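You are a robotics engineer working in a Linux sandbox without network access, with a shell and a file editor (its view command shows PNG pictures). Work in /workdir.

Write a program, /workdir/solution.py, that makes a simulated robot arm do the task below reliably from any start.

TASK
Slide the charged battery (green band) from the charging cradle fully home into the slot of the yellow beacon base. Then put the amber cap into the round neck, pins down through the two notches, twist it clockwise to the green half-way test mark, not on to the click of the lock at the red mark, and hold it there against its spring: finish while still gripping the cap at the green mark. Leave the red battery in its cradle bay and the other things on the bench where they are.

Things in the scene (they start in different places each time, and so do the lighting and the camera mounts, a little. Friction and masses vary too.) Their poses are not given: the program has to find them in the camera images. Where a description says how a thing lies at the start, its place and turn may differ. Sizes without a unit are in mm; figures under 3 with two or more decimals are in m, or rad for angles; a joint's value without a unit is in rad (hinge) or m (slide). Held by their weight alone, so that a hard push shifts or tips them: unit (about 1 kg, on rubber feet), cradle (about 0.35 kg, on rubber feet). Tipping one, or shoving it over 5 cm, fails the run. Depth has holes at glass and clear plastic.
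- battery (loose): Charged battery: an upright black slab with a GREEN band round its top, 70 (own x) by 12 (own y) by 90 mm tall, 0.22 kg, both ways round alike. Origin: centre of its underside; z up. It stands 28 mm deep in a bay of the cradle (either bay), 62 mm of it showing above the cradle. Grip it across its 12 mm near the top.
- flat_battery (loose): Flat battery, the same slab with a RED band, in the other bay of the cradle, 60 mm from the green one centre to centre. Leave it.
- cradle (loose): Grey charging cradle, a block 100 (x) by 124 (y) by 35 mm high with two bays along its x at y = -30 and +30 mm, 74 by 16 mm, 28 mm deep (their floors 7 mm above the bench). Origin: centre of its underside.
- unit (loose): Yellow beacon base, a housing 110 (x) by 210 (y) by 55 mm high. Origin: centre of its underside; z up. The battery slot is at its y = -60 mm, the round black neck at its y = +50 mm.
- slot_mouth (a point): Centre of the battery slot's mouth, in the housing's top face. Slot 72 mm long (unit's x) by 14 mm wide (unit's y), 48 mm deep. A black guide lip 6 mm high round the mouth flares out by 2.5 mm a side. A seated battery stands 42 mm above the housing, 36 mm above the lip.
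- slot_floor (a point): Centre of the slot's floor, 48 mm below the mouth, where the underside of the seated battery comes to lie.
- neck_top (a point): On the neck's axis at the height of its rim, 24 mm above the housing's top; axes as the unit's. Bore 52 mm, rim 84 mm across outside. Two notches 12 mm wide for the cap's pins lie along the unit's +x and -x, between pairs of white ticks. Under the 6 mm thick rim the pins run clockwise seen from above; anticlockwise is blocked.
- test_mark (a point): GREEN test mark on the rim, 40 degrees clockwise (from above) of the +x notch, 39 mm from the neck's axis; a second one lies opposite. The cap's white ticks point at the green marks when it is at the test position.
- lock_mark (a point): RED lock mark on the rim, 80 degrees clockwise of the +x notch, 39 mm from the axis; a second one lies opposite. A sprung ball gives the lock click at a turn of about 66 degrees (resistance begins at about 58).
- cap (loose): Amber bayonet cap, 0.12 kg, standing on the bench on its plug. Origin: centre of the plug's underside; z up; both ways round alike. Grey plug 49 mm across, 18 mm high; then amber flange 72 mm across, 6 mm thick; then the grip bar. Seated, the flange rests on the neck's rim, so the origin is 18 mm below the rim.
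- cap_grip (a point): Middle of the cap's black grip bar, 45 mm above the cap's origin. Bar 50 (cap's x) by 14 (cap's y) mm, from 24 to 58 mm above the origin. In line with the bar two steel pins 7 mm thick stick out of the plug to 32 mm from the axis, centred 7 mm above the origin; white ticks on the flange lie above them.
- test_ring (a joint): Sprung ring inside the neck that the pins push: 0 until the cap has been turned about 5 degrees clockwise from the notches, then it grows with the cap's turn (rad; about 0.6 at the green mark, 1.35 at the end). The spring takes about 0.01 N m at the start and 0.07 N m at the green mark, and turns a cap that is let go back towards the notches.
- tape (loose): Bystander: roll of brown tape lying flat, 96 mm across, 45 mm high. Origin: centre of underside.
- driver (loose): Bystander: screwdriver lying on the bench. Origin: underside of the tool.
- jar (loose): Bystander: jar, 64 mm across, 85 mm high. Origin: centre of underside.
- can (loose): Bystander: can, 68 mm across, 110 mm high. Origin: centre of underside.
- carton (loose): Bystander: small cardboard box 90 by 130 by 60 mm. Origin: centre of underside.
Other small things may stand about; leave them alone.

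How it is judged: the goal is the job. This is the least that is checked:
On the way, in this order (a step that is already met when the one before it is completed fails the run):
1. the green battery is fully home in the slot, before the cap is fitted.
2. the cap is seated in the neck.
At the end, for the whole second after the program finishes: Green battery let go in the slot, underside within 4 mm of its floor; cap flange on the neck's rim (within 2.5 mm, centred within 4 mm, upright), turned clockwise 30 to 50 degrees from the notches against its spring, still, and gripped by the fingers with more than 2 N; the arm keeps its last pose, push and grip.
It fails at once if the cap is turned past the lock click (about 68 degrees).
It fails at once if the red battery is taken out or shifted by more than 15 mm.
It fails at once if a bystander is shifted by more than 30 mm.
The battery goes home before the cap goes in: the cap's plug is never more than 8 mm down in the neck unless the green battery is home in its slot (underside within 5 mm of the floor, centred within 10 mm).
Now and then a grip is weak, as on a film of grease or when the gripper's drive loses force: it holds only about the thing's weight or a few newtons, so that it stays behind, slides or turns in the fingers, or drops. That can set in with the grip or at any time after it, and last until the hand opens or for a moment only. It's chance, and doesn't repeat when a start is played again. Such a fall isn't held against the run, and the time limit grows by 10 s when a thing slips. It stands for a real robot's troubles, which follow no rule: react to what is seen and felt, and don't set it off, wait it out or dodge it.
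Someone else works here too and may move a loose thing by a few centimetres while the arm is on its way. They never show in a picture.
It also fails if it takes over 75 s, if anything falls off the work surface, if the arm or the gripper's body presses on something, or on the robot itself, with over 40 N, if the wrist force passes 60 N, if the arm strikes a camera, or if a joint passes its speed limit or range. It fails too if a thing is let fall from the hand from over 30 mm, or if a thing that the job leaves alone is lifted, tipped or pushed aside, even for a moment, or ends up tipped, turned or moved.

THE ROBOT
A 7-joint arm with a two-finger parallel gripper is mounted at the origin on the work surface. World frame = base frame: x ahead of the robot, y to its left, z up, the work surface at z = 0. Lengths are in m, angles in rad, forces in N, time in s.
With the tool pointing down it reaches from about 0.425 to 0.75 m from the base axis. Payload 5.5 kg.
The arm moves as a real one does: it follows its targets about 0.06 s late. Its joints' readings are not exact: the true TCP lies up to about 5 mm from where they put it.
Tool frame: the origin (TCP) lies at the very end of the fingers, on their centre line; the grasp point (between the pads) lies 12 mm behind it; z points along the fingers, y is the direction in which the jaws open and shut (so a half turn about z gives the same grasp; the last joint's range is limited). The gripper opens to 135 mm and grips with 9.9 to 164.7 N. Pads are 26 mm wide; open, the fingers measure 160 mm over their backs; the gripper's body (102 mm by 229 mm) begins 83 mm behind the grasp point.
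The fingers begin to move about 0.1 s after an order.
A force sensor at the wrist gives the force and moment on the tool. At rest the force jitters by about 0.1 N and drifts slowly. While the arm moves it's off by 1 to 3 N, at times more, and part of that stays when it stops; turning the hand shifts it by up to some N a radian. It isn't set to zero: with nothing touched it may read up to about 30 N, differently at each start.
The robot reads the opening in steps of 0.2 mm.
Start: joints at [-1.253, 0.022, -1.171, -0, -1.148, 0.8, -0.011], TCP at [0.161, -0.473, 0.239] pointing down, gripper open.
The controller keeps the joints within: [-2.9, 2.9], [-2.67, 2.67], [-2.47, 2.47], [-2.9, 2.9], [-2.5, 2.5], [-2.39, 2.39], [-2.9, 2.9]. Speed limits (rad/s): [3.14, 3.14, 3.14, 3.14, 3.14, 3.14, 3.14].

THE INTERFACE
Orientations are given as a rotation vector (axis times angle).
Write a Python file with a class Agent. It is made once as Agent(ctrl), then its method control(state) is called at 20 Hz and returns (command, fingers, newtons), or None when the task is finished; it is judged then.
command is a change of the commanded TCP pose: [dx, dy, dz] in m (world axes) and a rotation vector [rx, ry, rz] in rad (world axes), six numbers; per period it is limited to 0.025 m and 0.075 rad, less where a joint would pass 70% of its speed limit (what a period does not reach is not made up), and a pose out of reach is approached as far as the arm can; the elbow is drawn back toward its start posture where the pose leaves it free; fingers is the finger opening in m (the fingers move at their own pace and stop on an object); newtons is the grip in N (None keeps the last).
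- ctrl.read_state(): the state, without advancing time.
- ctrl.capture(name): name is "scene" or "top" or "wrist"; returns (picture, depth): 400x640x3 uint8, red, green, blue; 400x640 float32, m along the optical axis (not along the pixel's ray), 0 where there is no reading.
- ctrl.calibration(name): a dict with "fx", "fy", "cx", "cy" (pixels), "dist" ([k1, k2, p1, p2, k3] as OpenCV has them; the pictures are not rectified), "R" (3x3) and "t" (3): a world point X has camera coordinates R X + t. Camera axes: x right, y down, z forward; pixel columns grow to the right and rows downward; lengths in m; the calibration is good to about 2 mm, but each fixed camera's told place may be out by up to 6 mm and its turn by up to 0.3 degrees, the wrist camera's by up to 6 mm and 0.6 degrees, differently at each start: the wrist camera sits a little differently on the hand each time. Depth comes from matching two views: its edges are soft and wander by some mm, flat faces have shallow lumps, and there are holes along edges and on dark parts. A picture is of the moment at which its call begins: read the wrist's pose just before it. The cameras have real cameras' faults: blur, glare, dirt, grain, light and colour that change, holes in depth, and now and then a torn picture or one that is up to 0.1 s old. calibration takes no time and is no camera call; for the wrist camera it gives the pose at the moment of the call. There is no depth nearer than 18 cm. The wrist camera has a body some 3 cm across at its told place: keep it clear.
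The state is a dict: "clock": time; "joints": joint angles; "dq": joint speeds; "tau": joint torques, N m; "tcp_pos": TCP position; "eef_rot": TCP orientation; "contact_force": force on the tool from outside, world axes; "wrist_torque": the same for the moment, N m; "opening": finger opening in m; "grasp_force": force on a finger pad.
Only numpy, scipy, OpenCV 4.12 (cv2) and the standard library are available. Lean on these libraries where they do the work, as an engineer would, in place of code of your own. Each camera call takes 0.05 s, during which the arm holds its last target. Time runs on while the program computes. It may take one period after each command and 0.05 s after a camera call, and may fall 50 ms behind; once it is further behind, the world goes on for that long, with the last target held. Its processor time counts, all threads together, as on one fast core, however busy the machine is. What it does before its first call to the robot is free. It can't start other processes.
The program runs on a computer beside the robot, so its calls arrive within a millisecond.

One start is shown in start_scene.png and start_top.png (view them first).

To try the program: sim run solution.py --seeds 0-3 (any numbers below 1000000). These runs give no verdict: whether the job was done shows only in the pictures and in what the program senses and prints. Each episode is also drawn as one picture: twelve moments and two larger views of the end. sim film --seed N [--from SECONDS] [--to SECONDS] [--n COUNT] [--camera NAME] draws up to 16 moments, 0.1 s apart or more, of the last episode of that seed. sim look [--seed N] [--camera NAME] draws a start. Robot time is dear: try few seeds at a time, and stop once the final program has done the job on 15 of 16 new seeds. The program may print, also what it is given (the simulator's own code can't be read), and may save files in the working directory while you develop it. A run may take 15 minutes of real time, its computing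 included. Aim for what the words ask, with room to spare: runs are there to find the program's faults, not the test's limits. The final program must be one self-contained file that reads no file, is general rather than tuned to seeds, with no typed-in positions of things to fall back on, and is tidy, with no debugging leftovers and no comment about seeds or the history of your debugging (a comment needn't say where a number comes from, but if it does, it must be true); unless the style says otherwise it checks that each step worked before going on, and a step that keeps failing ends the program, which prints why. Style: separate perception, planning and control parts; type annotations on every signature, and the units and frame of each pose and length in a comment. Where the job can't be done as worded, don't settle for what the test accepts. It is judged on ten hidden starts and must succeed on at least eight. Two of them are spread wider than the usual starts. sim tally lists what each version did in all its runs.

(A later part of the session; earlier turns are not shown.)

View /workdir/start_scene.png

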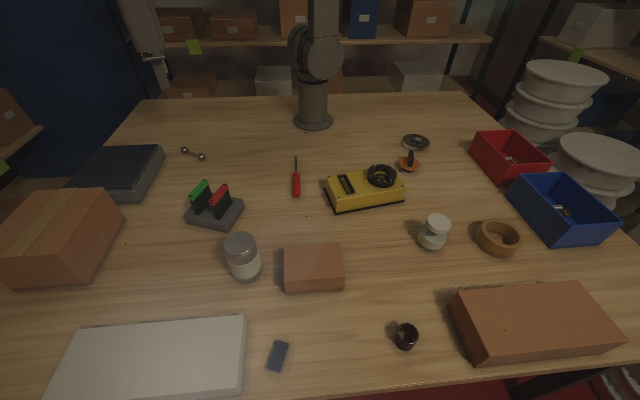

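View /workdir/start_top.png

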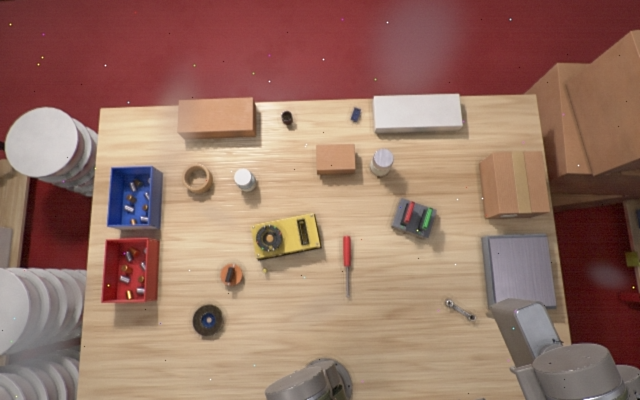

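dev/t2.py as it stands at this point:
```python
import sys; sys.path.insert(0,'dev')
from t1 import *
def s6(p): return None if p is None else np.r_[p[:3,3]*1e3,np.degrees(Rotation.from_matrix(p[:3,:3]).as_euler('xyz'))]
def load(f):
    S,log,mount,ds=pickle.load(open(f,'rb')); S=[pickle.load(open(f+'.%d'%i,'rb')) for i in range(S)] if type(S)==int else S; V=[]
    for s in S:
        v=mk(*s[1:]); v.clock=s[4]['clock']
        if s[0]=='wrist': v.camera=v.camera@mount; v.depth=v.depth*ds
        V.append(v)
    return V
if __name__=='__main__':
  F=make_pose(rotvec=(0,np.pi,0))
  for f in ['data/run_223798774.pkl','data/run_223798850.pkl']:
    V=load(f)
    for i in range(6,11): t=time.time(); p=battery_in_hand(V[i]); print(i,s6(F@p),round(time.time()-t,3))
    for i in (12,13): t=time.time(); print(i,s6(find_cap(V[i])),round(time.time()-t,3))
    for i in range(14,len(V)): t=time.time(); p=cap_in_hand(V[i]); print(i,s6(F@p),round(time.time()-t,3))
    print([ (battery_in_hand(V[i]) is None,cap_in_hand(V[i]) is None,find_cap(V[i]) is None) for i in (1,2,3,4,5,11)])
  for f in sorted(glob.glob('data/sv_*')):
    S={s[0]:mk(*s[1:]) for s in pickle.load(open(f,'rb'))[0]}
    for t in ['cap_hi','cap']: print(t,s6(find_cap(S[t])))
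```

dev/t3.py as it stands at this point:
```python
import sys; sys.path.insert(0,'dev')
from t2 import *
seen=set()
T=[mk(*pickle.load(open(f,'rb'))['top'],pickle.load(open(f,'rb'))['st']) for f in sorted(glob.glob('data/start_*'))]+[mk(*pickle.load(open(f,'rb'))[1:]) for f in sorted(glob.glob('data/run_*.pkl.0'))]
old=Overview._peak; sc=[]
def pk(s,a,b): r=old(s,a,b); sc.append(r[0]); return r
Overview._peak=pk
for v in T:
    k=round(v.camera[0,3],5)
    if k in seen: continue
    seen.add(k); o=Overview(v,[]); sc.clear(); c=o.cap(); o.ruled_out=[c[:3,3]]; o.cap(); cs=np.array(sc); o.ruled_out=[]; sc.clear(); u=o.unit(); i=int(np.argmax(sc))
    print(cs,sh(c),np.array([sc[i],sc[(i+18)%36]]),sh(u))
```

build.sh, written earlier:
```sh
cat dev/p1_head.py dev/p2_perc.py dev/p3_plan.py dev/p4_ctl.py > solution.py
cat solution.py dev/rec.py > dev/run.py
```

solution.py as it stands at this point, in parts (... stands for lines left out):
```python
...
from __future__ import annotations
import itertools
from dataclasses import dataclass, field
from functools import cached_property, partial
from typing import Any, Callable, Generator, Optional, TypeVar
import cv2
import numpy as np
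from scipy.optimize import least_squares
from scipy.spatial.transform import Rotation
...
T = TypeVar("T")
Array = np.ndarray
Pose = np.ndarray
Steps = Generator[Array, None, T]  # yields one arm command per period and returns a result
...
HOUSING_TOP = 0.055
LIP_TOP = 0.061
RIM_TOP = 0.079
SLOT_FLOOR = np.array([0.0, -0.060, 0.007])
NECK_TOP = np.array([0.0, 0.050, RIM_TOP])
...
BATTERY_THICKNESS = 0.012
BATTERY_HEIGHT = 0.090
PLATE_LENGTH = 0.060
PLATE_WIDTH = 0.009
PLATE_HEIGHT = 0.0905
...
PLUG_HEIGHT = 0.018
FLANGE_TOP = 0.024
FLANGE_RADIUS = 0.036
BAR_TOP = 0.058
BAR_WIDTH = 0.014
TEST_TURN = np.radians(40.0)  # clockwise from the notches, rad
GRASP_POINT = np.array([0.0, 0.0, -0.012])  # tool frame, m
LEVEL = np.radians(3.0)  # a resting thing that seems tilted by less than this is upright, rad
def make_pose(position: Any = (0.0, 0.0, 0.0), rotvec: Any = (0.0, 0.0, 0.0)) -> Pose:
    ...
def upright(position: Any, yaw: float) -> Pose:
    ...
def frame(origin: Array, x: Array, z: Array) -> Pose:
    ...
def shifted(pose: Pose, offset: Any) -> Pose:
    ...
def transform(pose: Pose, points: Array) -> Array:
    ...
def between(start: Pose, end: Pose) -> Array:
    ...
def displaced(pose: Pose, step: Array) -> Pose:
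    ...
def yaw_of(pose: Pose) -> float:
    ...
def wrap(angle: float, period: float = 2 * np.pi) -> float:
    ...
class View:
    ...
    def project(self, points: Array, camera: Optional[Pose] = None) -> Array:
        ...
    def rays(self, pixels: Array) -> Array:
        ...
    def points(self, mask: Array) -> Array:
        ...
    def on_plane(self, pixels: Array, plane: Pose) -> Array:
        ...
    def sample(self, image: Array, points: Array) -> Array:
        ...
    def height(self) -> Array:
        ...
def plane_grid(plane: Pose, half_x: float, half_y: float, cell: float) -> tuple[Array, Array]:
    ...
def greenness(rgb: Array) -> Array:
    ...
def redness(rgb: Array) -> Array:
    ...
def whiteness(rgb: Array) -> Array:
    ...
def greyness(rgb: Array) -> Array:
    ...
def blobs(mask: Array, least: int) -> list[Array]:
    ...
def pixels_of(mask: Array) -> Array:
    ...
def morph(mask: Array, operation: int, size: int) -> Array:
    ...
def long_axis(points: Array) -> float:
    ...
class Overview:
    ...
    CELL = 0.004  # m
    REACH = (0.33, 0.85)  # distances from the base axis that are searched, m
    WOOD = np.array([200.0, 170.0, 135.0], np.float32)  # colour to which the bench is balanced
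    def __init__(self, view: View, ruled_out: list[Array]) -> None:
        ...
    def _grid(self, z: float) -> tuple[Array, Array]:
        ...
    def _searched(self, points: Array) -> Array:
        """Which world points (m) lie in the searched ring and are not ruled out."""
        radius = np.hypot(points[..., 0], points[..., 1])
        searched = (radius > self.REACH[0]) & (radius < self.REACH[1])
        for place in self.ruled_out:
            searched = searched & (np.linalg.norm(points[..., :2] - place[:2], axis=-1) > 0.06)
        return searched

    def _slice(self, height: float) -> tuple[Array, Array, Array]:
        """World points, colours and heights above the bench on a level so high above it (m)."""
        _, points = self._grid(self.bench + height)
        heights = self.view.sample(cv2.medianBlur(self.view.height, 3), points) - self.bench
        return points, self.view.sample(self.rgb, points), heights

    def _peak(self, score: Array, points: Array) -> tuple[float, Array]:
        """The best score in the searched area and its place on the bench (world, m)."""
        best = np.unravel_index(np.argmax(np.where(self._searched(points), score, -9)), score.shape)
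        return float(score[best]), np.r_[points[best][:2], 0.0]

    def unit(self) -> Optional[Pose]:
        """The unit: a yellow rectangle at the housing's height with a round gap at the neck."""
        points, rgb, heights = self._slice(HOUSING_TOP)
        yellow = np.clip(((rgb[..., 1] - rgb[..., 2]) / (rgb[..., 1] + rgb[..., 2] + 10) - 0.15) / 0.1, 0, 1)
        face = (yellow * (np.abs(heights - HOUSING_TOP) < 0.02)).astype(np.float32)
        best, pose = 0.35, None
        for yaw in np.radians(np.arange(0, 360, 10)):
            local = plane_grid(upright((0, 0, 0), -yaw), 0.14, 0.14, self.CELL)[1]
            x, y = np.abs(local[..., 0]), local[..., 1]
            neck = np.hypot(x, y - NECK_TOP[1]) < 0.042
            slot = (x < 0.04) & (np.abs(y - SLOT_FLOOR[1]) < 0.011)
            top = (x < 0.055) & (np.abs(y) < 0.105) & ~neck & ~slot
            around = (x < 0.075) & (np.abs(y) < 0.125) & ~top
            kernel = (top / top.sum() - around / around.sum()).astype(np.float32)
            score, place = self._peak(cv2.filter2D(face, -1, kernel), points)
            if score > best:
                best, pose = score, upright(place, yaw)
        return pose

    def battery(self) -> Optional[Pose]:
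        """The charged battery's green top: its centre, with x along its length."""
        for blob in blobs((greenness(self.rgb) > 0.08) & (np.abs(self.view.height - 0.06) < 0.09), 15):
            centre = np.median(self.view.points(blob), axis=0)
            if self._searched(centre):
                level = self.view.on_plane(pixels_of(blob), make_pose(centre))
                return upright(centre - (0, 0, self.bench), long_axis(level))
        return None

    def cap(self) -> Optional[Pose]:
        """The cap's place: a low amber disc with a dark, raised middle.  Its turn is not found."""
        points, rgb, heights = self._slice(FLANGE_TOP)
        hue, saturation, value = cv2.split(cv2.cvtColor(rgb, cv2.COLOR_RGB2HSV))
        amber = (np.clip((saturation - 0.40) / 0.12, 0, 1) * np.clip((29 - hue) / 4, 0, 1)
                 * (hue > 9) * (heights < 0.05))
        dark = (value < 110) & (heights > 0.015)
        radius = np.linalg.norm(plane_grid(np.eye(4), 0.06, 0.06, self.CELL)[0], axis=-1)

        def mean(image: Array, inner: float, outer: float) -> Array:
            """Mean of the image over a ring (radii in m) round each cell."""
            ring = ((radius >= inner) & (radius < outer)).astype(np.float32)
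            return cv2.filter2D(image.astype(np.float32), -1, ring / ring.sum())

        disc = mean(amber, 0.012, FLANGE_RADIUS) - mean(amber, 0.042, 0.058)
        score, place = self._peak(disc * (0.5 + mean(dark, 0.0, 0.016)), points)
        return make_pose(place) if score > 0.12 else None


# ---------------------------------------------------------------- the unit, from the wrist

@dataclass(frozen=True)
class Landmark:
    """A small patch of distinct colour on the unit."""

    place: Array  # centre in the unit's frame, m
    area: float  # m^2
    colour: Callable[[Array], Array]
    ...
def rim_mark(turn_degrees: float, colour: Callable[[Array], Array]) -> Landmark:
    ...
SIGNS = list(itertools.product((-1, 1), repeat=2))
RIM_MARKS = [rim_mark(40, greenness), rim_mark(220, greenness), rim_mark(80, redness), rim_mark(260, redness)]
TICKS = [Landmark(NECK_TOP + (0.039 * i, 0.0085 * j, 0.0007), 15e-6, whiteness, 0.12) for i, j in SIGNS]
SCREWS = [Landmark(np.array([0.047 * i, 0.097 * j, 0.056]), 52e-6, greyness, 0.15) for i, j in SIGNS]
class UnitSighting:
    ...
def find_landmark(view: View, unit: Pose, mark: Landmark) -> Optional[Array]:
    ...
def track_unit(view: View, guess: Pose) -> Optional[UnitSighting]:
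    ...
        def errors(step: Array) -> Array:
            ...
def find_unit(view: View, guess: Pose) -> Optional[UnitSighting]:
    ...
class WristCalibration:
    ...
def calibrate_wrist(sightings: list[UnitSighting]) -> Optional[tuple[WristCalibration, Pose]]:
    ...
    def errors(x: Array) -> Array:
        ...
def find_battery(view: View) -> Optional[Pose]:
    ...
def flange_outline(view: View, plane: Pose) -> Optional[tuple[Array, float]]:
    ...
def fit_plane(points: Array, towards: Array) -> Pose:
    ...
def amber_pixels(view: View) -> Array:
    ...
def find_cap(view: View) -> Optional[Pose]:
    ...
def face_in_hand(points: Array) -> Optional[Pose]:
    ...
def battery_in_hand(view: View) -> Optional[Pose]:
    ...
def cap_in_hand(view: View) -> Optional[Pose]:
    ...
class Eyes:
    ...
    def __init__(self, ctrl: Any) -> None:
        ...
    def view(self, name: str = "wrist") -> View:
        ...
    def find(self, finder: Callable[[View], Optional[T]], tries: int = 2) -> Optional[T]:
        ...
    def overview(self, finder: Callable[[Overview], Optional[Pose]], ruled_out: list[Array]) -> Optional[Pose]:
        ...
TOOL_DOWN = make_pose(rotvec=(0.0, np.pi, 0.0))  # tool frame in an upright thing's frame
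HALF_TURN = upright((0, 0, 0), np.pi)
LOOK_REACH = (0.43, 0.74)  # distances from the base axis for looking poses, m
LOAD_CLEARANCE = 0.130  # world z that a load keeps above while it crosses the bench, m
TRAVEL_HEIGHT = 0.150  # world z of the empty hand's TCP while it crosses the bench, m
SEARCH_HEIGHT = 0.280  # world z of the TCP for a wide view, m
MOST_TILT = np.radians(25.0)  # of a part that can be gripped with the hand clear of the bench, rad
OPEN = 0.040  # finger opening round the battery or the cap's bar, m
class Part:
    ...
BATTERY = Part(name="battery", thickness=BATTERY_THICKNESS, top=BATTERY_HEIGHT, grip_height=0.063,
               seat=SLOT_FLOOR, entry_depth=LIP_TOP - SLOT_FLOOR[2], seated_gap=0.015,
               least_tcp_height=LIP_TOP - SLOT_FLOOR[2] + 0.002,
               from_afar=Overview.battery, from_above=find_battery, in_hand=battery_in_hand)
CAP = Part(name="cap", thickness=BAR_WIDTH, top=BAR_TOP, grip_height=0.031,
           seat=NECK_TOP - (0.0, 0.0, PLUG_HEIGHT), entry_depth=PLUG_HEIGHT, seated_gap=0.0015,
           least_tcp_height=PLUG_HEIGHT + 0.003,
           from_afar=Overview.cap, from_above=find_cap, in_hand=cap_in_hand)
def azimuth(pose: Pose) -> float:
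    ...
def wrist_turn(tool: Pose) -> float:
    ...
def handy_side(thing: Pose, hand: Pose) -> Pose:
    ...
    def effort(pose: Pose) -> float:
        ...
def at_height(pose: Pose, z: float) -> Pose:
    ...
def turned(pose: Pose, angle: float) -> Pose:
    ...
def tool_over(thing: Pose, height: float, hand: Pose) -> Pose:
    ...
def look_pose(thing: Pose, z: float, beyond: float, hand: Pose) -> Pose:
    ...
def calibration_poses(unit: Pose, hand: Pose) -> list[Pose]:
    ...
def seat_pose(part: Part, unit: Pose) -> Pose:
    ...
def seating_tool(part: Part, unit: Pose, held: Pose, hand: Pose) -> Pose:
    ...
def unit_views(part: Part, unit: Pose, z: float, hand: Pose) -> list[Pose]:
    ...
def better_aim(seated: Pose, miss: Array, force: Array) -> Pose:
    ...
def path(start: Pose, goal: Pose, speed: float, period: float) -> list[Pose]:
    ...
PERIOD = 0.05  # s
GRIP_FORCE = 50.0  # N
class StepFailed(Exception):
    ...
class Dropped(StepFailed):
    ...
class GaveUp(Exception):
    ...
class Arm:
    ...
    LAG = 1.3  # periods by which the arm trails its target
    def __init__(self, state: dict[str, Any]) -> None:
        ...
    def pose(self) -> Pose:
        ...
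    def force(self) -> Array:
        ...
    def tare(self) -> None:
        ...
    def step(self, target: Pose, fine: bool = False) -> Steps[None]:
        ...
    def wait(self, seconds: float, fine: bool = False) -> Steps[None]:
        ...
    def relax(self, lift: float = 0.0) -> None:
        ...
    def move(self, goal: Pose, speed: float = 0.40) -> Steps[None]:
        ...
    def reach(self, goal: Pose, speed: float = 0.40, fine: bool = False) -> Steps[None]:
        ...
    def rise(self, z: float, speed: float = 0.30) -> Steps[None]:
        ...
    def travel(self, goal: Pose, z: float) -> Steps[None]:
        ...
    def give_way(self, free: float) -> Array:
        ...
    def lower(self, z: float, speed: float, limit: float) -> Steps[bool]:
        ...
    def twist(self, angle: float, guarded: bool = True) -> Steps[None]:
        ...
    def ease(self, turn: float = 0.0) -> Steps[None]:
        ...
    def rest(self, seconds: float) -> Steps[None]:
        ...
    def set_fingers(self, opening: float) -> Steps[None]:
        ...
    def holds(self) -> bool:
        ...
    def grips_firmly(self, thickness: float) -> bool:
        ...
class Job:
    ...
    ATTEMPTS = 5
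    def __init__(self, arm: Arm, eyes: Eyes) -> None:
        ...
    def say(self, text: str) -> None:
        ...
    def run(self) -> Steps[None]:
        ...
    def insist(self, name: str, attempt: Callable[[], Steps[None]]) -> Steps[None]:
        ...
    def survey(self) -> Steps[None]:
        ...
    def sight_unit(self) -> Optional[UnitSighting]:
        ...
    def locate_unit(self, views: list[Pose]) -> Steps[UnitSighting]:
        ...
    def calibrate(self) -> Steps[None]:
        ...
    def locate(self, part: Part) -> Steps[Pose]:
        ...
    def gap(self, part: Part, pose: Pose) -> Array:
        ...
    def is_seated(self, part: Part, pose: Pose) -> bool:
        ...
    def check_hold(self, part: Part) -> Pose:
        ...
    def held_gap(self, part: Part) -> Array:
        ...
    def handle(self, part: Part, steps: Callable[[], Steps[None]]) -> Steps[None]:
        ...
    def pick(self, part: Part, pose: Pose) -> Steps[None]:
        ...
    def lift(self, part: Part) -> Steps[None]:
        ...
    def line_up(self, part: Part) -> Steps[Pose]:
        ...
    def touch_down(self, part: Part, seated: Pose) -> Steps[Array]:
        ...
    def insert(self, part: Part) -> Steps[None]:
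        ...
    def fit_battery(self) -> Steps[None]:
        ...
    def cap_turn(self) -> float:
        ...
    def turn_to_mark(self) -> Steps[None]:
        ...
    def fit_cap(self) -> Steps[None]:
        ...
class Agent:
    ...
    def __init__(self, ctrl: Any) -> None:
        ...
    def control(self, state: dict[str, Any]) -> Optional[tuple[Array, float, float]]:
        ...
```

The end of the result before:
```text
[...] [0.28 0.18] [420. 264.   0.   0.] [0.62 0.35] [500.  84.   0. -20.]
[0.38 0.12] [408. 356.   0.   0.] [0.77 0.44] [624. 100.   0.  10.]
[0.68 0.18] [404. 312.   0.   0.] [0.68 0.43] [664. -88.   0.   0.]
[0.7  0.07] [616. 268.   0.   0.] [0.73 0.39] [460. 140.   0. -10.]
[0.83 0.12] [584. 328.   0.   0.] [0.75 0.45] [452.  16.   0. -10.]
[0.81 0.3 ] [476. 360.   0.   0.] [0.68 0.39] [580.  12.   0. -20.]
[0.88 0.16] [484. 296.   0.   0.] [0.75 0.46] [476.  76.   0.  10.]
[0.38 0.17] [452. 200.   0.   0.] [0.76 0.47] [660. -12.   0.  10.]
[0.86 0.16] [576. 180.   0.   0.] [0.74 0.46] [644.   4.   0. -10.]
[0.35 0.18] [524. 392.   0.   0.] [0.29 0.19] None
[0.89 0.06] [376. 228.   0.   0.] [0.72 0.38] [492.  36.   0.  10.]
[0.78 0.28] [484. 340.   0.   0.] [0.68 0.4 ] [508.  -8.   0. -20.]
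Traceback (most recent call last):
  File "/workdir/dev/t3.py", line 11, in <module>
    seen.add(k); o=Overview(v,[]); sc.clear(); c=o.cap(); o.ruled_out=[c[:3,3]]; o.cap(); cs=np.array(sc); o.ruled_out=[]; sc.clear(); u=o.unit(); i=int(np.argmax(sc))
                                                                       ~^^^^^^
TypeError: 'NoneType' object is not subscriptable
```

```bash
cd /workdir; cat > dev/t4.py <<'E'
import sys; sys.path.insert(0,'dev')
from t2 import *
seen=set();TT=[]
T=[mk(*pickle.load(open(f,'rb'))['top'],pickle.load(open(f,'rb'))['st']) for f in sorted(glob.glob('data/start_*'))]+[mk(*pickle.load(open(f,'rb'))[1:]) for f in sorted(glob.glob('data/run_*.pkl.0'))]
for v in T:
    k=round(v.camera[0,3],5)
    if k not in seen: seen.add(k); TT.append(v)
if __name__=='__main__':
  o=[]
  for i in [2,11,14,15]:
    v=TT[i]; O=Overview(v,[]); c=(slice(130,330),slice(170,490))
    hsv=cv2.cvtColor(O.rgb,cv2.COLOR_RGB2HSV); cm=lambda x: cv2.applyColorMap(np.clip(x*255,0,255).astype('u1'),cv2.COLORMAP_TURBO)
    o.append(np.hstack([v.rgb[c][...,::-1].astype('u1'),cm(hsv[c][...,1]),cm(hsv[c][...,0]/60),cm((v.height[c]-O.bench)*10)]))
  cv2.imwrite('pics/a.png',cv2.resize(np.vstack(o),None,fx=1.3,fy=1.3))
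E
python3 dev/t4.py
```

View /workdir/pics/a.png

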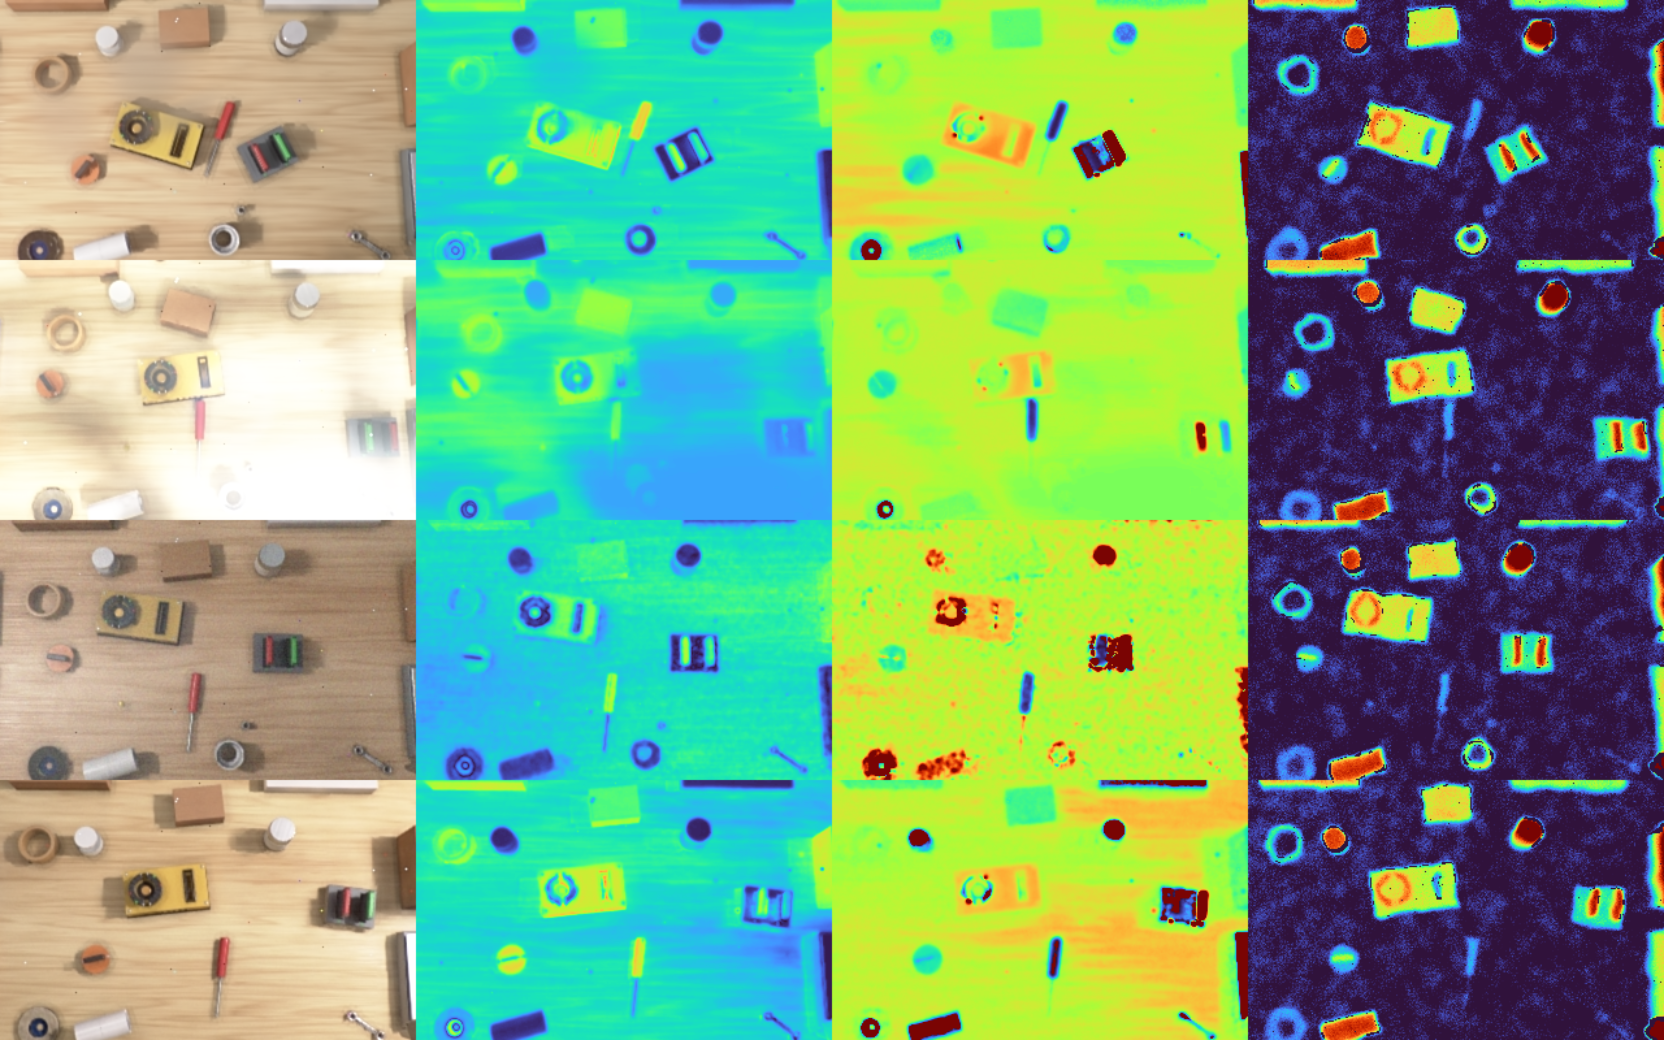

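```bash
cd /workdir; python3 - <<'E'
exec(open('dev/ed.py').read())
cut(P2,'    def _slice(','    def _peak','''    def _slice(self, height: float) -> tuple[Array, Array, Array]:
        """On a level so high above the bench (m): world points, colours as HSV, and the heights seen (m)."""
        _, points = self._grid(self.bench + height)
        heights = self.view.sample(cv2.medianBlur(self.view.height, 3), points) - self.bench
        return points, cv2.cvtColor(self.view.sample(self.rgb, points), cv2.COLOR_RGB2HSV), heights

    @staticmethod
    def _mean(image: Array, shape: Array) -> Array:
        """Mean of a grid image over a shape (a mask) laid round each cell."""
        return cv2.filter2D(image.astype(np.float32), -1, (shape / shape.sum()).astype(np.float32))

''')
cut(P2,'    def unit(self)','# ---------------------------------------------------------------- the unit, from','''    def unit(self) -> Optional[Pose]:
        """The unit: a yellow rectangle at the housing's height with the neck's ring above it."""
        points, hsv, heights = self._slice(HOUSING_TOP)
        yellow = np.clip((hsv[..., 0] - 32) / 6, 0, 1) * (hsv[..., 0] < 70) * (hsv[..., 1] > 0.2)
        face = (0.5 + 0.5 * yellow) * (np.abs(heights - HOUSING_TOP) < 0.014)
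        radius = np.linalg.norm(plane_grid(np.eye(4), 0.045, 0.045, self.CELL)[0], axis=-1)
        ring = self._mean(np.abs(heights - RIM_TOP) < 0.015, (radius > 0.027) & (radius < 0.040))
        best, pose = 0.5, None
        for yaw in np.radians(np.arange(0, 360, 10)):
            local = plane_grid(upright((0, 0, 0), -yaw), 0.145, 0.145, self.CELL)[1]
            x, y = np.abs(local[..., 0]), local[..., 1]
            housing = (x < 0.055) & (np.abs(y) < 0.105)
            top = housing & (np.hypot(x, y - NECK_TOP[1]) > 0.042)
            around = (x < 0.075) & (np.abs(y) < 0.125) & ~housing
            kernel = (top / top.sum() - around / around.sum()).astype(np.float32)
            to_neck = np.round(transform(upright((0, 0, 0), yaw), NECK_TOP)[:2] / self.CELL).astype(int)
            match = cv2.filter2D(face.astype(np.float32), -1, kernel) + 0.5 * np.roll(ring, -to_neck, (0, 1))
            score, place = self._peak(match, points)
            if score > best:
                best, pose = score, upright(place, yaw)
        return pose

    def battery(self) -> Optional[Pose]:
        """The standing charged battery's green top: its centre, with x along its length."""
        green = greenness(self.rgb)
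        raised = morph(np.abs(self.view.height - self.bench - 0.105) < 0.055, cv2.MORPH_DILATE, 3)
        for least in (0.08, 0.03, 0.0):  # glare pales the band
            for blob in blobs((green > least) & raised, 15):
                points = self.view.points(blob)
                if len(points) < 5 or not self._searched(points[0]):
                    continue
                centre = np.median(points, axis=0)
                flat = self.view.on_plane(pixels_of(blob), make_pose(centre))
                width, length = sorted(cv2.minAreaRect(flat.astype(np.float32))[1])
                if 0.040 < length < 0.095 and width < 0.6 * length:
                    return upright(centre - (0.0, 0.0, self.bench), long_axis(flat))
        return None

    def cap(self) -> Optional[Pose]:
        """The cap's place: a low amber disc with a raised middle.  Its turn is not found."""
        points, hsv, heights = self._slice(FLANGE_TOP)
        amber = np.clip((31 - hsv[..., 0]) / 5, 0, 1) * (hsv[..., 0] > 8) * (hsv[..., 1] > 0.25)
        radius = np.linalg.norm(plane_grid(np.eye(4), 0.06, 0.06, self.CELL)[0], axis=-1)
        disc = self._mean(amber * (heights < 0.05), (radius > 0.012) & (radius < FLANGE_RADIUS))
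        middle = self._mean(np.abs(heights - 0.045) < 0.022, radius < 0.014)
        around = self._mean(heights < 0.015, (radius > 0.044) & (radius < 0.060))
        score, place = self._peak(disc * middle * around**2, points)
        return make_pose(place) if score > 0.1 else None


''')
E
cat > dev/t3.py <<'E'
import sys; sys.path.insert(0,'dev')
from t4 import *
TT+=[mk(*pickle.load(open(f,'rb'))['scene'],pickle.load(open(f,'rb'))['st']) for f in sorted(glob.glob('data/start_*'))]
old=Overview._peak; sc=[]
def pk(s,a,b): r=old(s,a,b); sc.append(r[0]); return r
Overview._peak=pk
for v in TT:
    o=Overview(v,[]); sc.clear(); c=o.cap(); o.ruled_out=[c[:3,3]] if c is not None else []; o.cap(); cs=np.array(sc); o.ruled_out=[]; sc.clear(); u=o.unit(); i=int(np.argmax(sc)); us=[sc[i],sc[(i+18)%36]]
    b=o.battery(); o.ruled_out=[u[:3,3]+(a,b_,0) for a in(-.06,0,.06) for b_ in (-.06,0,.06)]; sc.clear(); o.unit()
    print(cs,sh(c),np.array(us+[max(sc)]),sh(u),sh(b))
E
python3 dev/t3.py
```

```text
[0.95 0.47] [544. 344.   0.   0.] [1.02 0.49 0.48] [608.   4.   0.  10.] [ 579.52 -260.6    79.57  -19.03]
[0.94 0.31] [496. 412.   0.   0.] [1.03 0.57 0.44] [524.  44.   0. -10.] [ 629.08 -232.01   72.36  -32.04]
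[0.96 0.25] [420. 268.   0.   0.] [1.23 0.62 0.45] [504.  84.   0. -20.] [ 465.62 -222.55   81.24   28.82]
[0.95 0.53] [404. 360.   0.   0.] [1.19 0.62 0.53] [624. 100.   0.  10.] [ 483.36 -269.28   83.45  -15.67]
[0.93 0.16] [404. 308.   0.   0.] [1.16 0.72 0.53] [668. -88.   0.   0.] [ 507.73 -201.9    80.98   -6.45]
[0.95 0.33] [616. 268.   0.   0.] [1.23 0.65 0.46] [460. 144.   0. -10.] [ 450.69 -339.07   76.38  -31.34]
[0.98 0.17] [580. 324.   0.   0.] [1.24 0.67 0.51] [456.  16.   0. -10.] [ 394.2  -241.34   79.76    8.43]
[0.93 0.17] [476. 360.   0.   0.] [1.14 0.6  0.49] [580.   8.   0. -20.] [ 515.15 -345.52   84.32  -12.66]
[0.99 0.28] [484. 300.   0.   0.] [1.26 0.73 0.48] [476.  80.   0.  10.] [ 548.61 -340.67   80.6   -12.85]
[0.83 0.24] [456. 204.   0.   0.] [1.13 0.57 0.45] [664. -12.   0.  10.] [ 567.75 -312.02   87.41   24.17]
[0.99 0.2 ] [576. 180.   0.   0.] [1.21 0.69 0.49] [644.   8.   0. -10.] [ 496.04 -282.92   77.17    7.84]
[0.96 0.3 ] [524. 396.   0.   0.] [1.1  0.58 0.5 ] [544.  44.   0.  10.] [ 392.54 -412.32   91.9     2.45]
[0.97 0.17] [380. 228.   0.   0.] [1.17 0.64 0.51] [492.  36.   0.  10.] [ 591.71 -204.74   83.07   15.03]
[0.96 0.15] [484. 340.   0.   0.] [1.18 0.6  0.51] [508.  -8.   0. -20.] [ 517.1  -358.37   82.77  -27.58]
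[0.81 0.15] [492. 352.   0.   0.] [1.23 0.66 0.48] [600. 148.   0. -10.] [ 494.68 -243.63   80.46   -4.28]
[0.99 0.22] [384. 244.   0.   0.] [1.16 0.62 0.5 ] [564.  68.   0.  10.] [ 518.38 -442.64   85.63   -8.3 ]
[0.82 0.36] [540. 336.   0.   0.] [0.89 0.53 0.67] [604.   8.   0.  20.] [ 582.62 -253.69   91.43  -17.68]
[0.83 0.54] [488. 408.   0.   0.] [0.86 0.56 0.68] [512.  44.   0.  10.] [ 620.72 -226.73   89.76  -27.41]
[0.74 0.45] [408. 260.   0.   0.] [0.97 0.57 0.69] [496.  84.   0. -10.] [ 471.68 -220.16   90.57   23.33]
[0.64 0.52] [660. 368.   0.   0.] [0.81 0.58 0.69] [628.  96.   0.  20.] [ 498.07 -277.03   91.63  -10.03]
[0.81 0.18] [412. 308.   0.   0.] [1.01 0.61 0.7 ] [668. -84.   0.   0.] [ 520.58 -198.52   92.64   -3.46]
[0.54 0.2 ] [612. 268.   0.   0.] [0.94 0.62 0.7 ] [460. 144.   0.  10.] [ 461.51 -337.69   91.52  -23.55]
[0.75 0.13] [584. 328.   0.   0.] [0.87 0.68 0.64] [468.  16.   0. -10.] [ 392.25 -237.23   83.23    9.28]
[0.85 0.16] [480. 352.   0.   0.] [0.8  0.56 0.68] [584.  12.   0.   0.] [ 525.23 -340.94   92.72   -7.81]
```

```bash
cd /workdir; sed -i 's/best, pose = 0.5, None/best, pose = 0.75, None/' dev/p2_perc.py; cat > dev/fault.py <<'E'

_Rec=Agent
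class Agent(_Rec):
    """dev only: hidden 6 mm command offsets while carrying, and a weak drive during the twist"""
    def control(s,st):
        r=super().control(st)
        if not hasattr(s,'rng'): s.rng=np.random.default_rng(int(abs(st['contact_force'][0])*10)); s.off=np.zeros(3); s.weak=0; s.done=set()
        if r is None: return r
        c,f,n=r; c=c.copy(); key=round(st['opening']*500)
        if f==0 and key in(6,7) and key not in s.done and st['tcp_pos'][2]>.15:
            s.done.add(key); a=s.rng.uniform(0,6.28); s.off=.0058*np.array([np.cos(a),np.sin(a),0]); c[:3]+=s.off; print('OFFSET',s.off)
        if f>0 and st['opening']>.03 and s.off.any(): c[:3]-=s.off; s.off=np.zeros(3)
        if s.weak==0 and f==0 and key==7 and .085<st['tcp_pos'][2]<.1 and abs(c[5])>.015: s.weak=1; print('WEAK')
        if s.weak==1:
            n=10.
            if f>0: s.weak=2
        return c,f,n
E
echo 'cat dev/run.py dev/fault.py > dev/run_fault.py' >> dev/build.sh; sh dev/build.sh; sim run dev/run_fault.py --seeds 16-19 | cut -c1-250 | grep -v -e DBG.held -e drawn -e printed
```

```text
seed 16: ran (71.42 s, 0.32 s of it while the program computed)
  peaks (forces smoothed over 0.04 s; joint_speed as a share of its limit): {'wrist_N': 40.44, 'joint_speed': 0.39}; upsets: ['unit was moved 20 mm at 2.9 s']
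    REC data/run_6111666145.pkl
      8.2 s  DBG seated [ 1.100e+00 -2.667e+02  2.000e-01]
    OFFSET [0.00310282 0.00490025 0.        ]
     15.7 s  DBG stop [ 1.7  1.9 47.8] F [-4.7 -7.7 25.6]
     15.9 s  DBG gap [ 0.9  0.9 45.7]
     15.9 s  battery: it stopped 46 mm above its seat
     17.7 s  DBG stop [ 2.6  2.6 48. ] F [ 0.2  1.4 15.7]
     17.9 s  DBG gap [ 1.   0.7 46.4]
     17.9 s  battery: it stopped 46 mm above its seat
     19.6 s  DBG stop [ 3.1  1.9 50.1] F [4.  9.7 9.2]
     19.8 s  DBG gap [ 0.8  0.1 48. ]
     19.8 s  battery: it stopped 48 mm above its seat
     20.6 s  battery: it does not go in
     24.1 s  DBG stop [ 1.8  1.7 47.9] F [-3.9 -4.4 24.3]
     24.3 s  DBG gap [ 1.9  1.7 48.3]
     24.3 s  battery: it stopped 48 mm above its seat
     26.0 s  DBG stop [ 2.6  2.1 48.1] F [ 1.7  1.7 13. ]
     26.2 s  DBG gap [ 0.2  0.2 44.1]
     26.2 s  battery: it stopped 44 mm above its seat
     28.0 s  DBG stop [ 3.5  2.7 48. ] F [ 6.   3.2 15.9]
     28.2 s  DBG gap [ 0.7  0.3 46.1]
     28.2 s  battery: it stopped 46 mm above its seat
     29.0 s  battery: it does not go in
     32.5 s  DBG stop [ 1.6  1.5 48.1] F [-3.5 -2.3 16.9]
     32.7 s  DBG gap [ 1.5  0.8 45.3]
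     32.7 s  battery: it stopped 45 mm above its seat
     34.4 s  DBG stop [ 2.8  2.4 47.4] F [ 2.4 -0.1 13.7]
     34.6 s  DBG gap [ 1.   0.9 43.3]
     34.6 s  battery: it stopped 43 mm above its seat
     36.4 s  DBG stop [ 3.3  2.8 48.9] F [5.5 6.4 9.1]
     36.6 s  DBG gap [ 1.  -0.3 47. ]
     36.6 s  battery: it stopped 47 mm above its seat
     37.5 s  battery: it does not go in
     41.0 s  DBG stop [ 1.7  1.9 48.1] F [-2.9 -7.7 21.6]
     41.2 s  DBG gap [ 2.5  1.9 48.2]
     41.2 s  battery: it stopped 48 mm above its seat
     44.7 s  DBG stop [2.5 2.9 0.4] F [-1.8  0.2  9. ]
     44.9 s  DBG gap [1.  1.  0.3]
     46.7 s  DBG seated [ 0.9 -0.1  0.6]
     46.7 s  the battery is home
     48.3 s  DBG seated [-139.7  149.   -60.5]
    OFFSET [-0.00521752 -0.00253328  0.        ]
     56.1 s  DBG stop [-2.6 -1.2 17.8] F [-1.2  0.8 12.8]
     56.3 s  DBG gap [-2.7 -1.1 17.5]
     56.3 s  cap: it stopped 18 mm above its seat
     58.7 s  DBG stop [-2.4 -1.9 -0. ] F [-1.8  0.1  9. ]
     58.9 s  DBG gap [-0.5 -0.8 -0.5]
    WEAK
     61.1 s  DBG end gap [-0.4 -1.5  0.1] turn 39.8 F [ 6.6  4.2 13.2] grip 10
     63.4 s  cap: the grip is weak
     65.0 s  DBG seated [-1.  -1.1 -0.2]
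     70.0 s  DBG end gap [ 0.  -1.6 -0. ] turn 40.0 F [-0.3  0.5  7.3] grip 50
     70.1 s  holding the cap 40 degrees from the notches
seed 17: ran (59.62 s, 0.17 s of it while the program computed)
  peaks (forces smoothed over 0.04 s; joint_speed as a share of its limit): {'wrist_N': 37.96, 'joint_speed': 0.39}
    REC data/run_6110992512.pkl
      8.0 s  DBG seated [-249.7 -205.5    0.6]
    OFFSET [0.00132975 0.00564551 0.        ]
     15.7 s  DBG stop [ 1.5  1.6 47.6] F [-3.4 -9.4 27. ]
     15.9 s  DBG gap [ 0.5  2.1 47.8]
     15.9 s  battery: it stopped 48 mm above its seat
     19.4 s  DBG stop [0.7 2.4 0.4] F [1.1 1.1 6. ]
     19.6 s  DBG gap [-1.3  1.2  0.3]
     21.4 s  DBG seated [ 0.2 -0.2  0.3]
     21.4 s  the battery is home
     24.0 s  DBG seated [-216.6  369.1  -61.1]
     27.8 s  cap: it slips in the fingers
     29.1 s  DBG seated [-217.   368.6  -61.1]
    OFFSET [0.00331857 0.00475679 0.        ]
     37.0 s  DBG stop [ 1.5  1.7 17.4] F [-2.1 -1.4 13.5]
     37.2 s  DBG gap [ 2.6  3.  17.4]
     37.2 s  cap: it stopped 17 mm above its seat
     38.7 s  DBG stop [ 2.1  2.2 16.7] F [-1.4  3.8 20.6]
     38.9 s  DBG gap [ 2.  -1.2 15.1]
     38.9 s  cap: it stopped 15 mm above its seat
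     40.4 s  DBG stop [ 2.1  2.3 17.4] F [-1.4  1.6 19.5]
     40.6 s  DBG gap [ 0.6  0.2 15.3]
     40.6 s  cap: it stopped 15 mm above its seat
     41.4 s  cap: it does not go in
     44.3 s  DBG stop [ 1.5  2.4 17.8] F [-1.8 -2.3 10.4]
     44.5 s  DBG gap [ 3.6  3.3 17.5]
     44.5 s  cap: it stopped 18 mm above its seat
     46.9 s  DBG stop [ 1.7  2.5 -0.1] F [0.2 1.7 9.6]
     47.1 s  DBG gap [ 2.   0.6 -0.1]
    WEAK
     49.3 s  DBG end gap [0.9 1.2 0.7] turn 39.9 F [-2.7 -3.9  1.1] grip 10
     51.5 s  cap: the grip is weak
     53.2 s  DBG seated [ 1.7 -0.5 -0.2]
     58.2 s  DBG end gap [ 1.5 -1.2  0.9] turn 40.0 F [-1.1 -0.5 -1.8] grip 50
     58.3 s  holding the cap 40 degrees from the notches
seed 18: ran (52.29 s, 0.19 s of it while the program computed)
  peaks (forces smoothed over 0.04 s; joint_speed as a share of its limit): {'wrist_N': 32.58, 'joint_speed': 0.39}; upsets: ['unit was moved 35 mm at 2.2 s']
    REC data/run_6111756412.pkl
      7.5 s  DBG seated [ -73.8 -363.2   -0. ]
    OFFSET [ 0.00474975 -0.00332865  0.        ]
     15.3 s  DBG stop [ 1.5 -1.8 48.2] F [-6.4  2.  12.8]
     15.5 s  DBG gap [ 0.3 -0.7 45.3]
     15.5 s  battery: it stopped 45 mm above its seat
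     16.9 s  DBG stop [ 3.  -1.9 55.2] F [-0.  -1.  19.5]
     17.1 s  DBG gap [ 1.4  4.4 55.1]
     17.1 s  battery: it stopped 55 mm above its seat
     18.5 s  DBG stop [ 2.5 -2.1 54.9] F [-0.6 -0.5 12.6]
     18.7 s  DBG gap [-1.4  1.3 53.4]
     18.7 s  battery: it stopped 53 mm above its seat
     19.5 s  battery: it does not go in
     23.0 s  DBG stop [ 0.8 -1.3 47.9] F [-8.4  2.7 11.2]
     23.2 s  DBG gap [ 0.9 -0.7 46.8]
     23.2 s  battery: it stopped 47 mm above its seat
     24.6 s  DBG stop [ 3.  -1.7 55.9] F [ 0.4 -0.   9.9]
     24.8 s  DBG gap [-0.7  0.7 54.2]
     24.8 s  battery: it stopped 54 mm above its seat
     26.5 s  DBG stop [ 4.8 -2.8 48.7] F [ 5.3 -0.8 14.6]
     26.7 s  DBG gap [ 0.6 -0.2 43.7]
     26.7 s  battery: it stopped 44 mm above its seat
     27.6 s  battery: it does not go in
     31.0 s  DBG stop [ 1.6 -1.6 48. ] F [-7.5  2.2 16.6]
     31.2 s  DBG gap [ 0.8 -0.2 42.3]
     31.2 s  battery: it stopped 42 mm above its seat
     32.7 s  DBG stop [ 3.1 -1.9 53.6] F [ 0.5 -0.1 19.3]
     32.9 s  DBG gap [-1.6  1.  52.6]
     32.9 s  battery: it stopped 53 mm above its seat
     34.4 s  DBG stop [ 2.7 -1.8 54. ] F [ 0.1 -0.5 10.6]
     34.6 s  DBG gap [-1.5  0.5 52.4]
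     34.6 s  battery: it stopped 52 mm above its seat
     35.4 s  battery: it does not go in
     38.8 s  DBG stop [ 1.2 -1.5 47.7] F [-8.5  1.8 19.5]
     39.0 s  DBG gap [ 0.  -0.1 43.4]
     39.0 s  battery: it stopped 43 mm above its seat
     40.5 s  DBG stop [ 3.3 -1.4 53.7] F [-0.2 -0.2 19.6]
     40.7 s  DBG gap [-0.4  0.6 52.2]
     40.7 s  battery: it stopped 52 mm above its seat
     42.1 s  DBG stop [ 2.9 -1.4 54.1] F [-0.1 -0.4 13.3]
     42.3 s  DBG gap [-0.9  0.2 52.4]
     42.3 s  battery: it stopped 52 mm above its seat
     43.1 s  battery: it does not go in
     46.6 s  DBG stop [ 1.7 -1.6 48. ] F [-8.   1.9 16.1]
     46.8 s  DBG gap [ 0.9 -0.4 43.3]
     46.8 s  battery: it stopped 43 mm above its seat
     48.3 s  DBG stop [ 3.2 -1.8 53.8] F [-0.3  0.  19.9]
     48.5 s  DBG gap [-1.9  1.1 52.3]
     48.5 s  battery: it stopped 52 mm above its seat
     50.0 s  DBG stop [ 2.7 -1.9 54. ] F [ 0.6 -0.3 12.2]
     50.2 s  DBG gap [-2.3  0.5 51.8]
     50.2 s  battery: it stopped 52 mm above its seat
     51.0 s  battery: it does not go in
     51.0 s  giving up: the battery step failed 5 times
seed 19: ran (54.74 s, 0.14 s of it while the program computed)
  peaks (forces smoothed over 0.04 s; joint_speed as a share of its limit): {'wrist_N': 31.15, 'joint_speed': 0.39}
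    REC data/run_6111458639.pkl
      7.9 s  DBG seated [-184.5 -228.7    0.5]
    OFFSET [-0.00279741  0.0050808   0.        ]
     15.8 s  DBG stop [-1.   2.2 45.7] F [-1.9 -3.2 24.9]
     16.0 s  DBG gap [-0.8  1.5 42.8]
     16.0 s  battery: it stopped 43 mm above its seat
     19.6 s  DBG stop [-1.2  2.8 -0. ] F [-1.8  3.5  9.9]
     19.8 s  DBG gap [-0.5  0.5  0.5]
     21.5 s  DBG seated [ 1.  -0.5 -0.1]
     21.5 s  the battery is home
     23.1 s  DBG seated [-103.9  143.3  -61.1]
    OFFSET [-0.00479649  0.00326093  0.        ]
     30.4 s  DBG stop [-2.1  0.7 17.3] F [-2.4 -0.8 18.2]
     30.6 s  DBG gap [-1.6  1.4 16.2]
     30.6 s  cap: it stopped 16 mm above its seat
     33.0 s  DBG stop [-2.1  1.8 -0.8] F [1.5 1.9 8.9]
     33.2 s  DBG gap [-1.1  0.5 -0.2]
    WEAK
     35.4 s  DBG end gap [-1.1  0.3 -0.3] turn 40.0 F [ 5.8 -1.4 10.8] grip 10
     37.7 s  cap: the grip is weak
     39.4 s  DBG seated [-1.3  0.3 -0. ]
     44.4 s  DBG end gap [-1.1 -0.5  0.1] turn 40.0 F [2.3 1.3 0.9] grip 8
     46.6 s  cap: the grip is weak
     48.3 s  DBG seated [-1.   0.2 -0. ]
     53.3 s  DBG end gap [-1.1 -0.2  0.2] turn 40.0 F [3.9 0.7 7.8] grip 50
     53.4 s  holding the cap 40 degrees from the notches
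4 run
```

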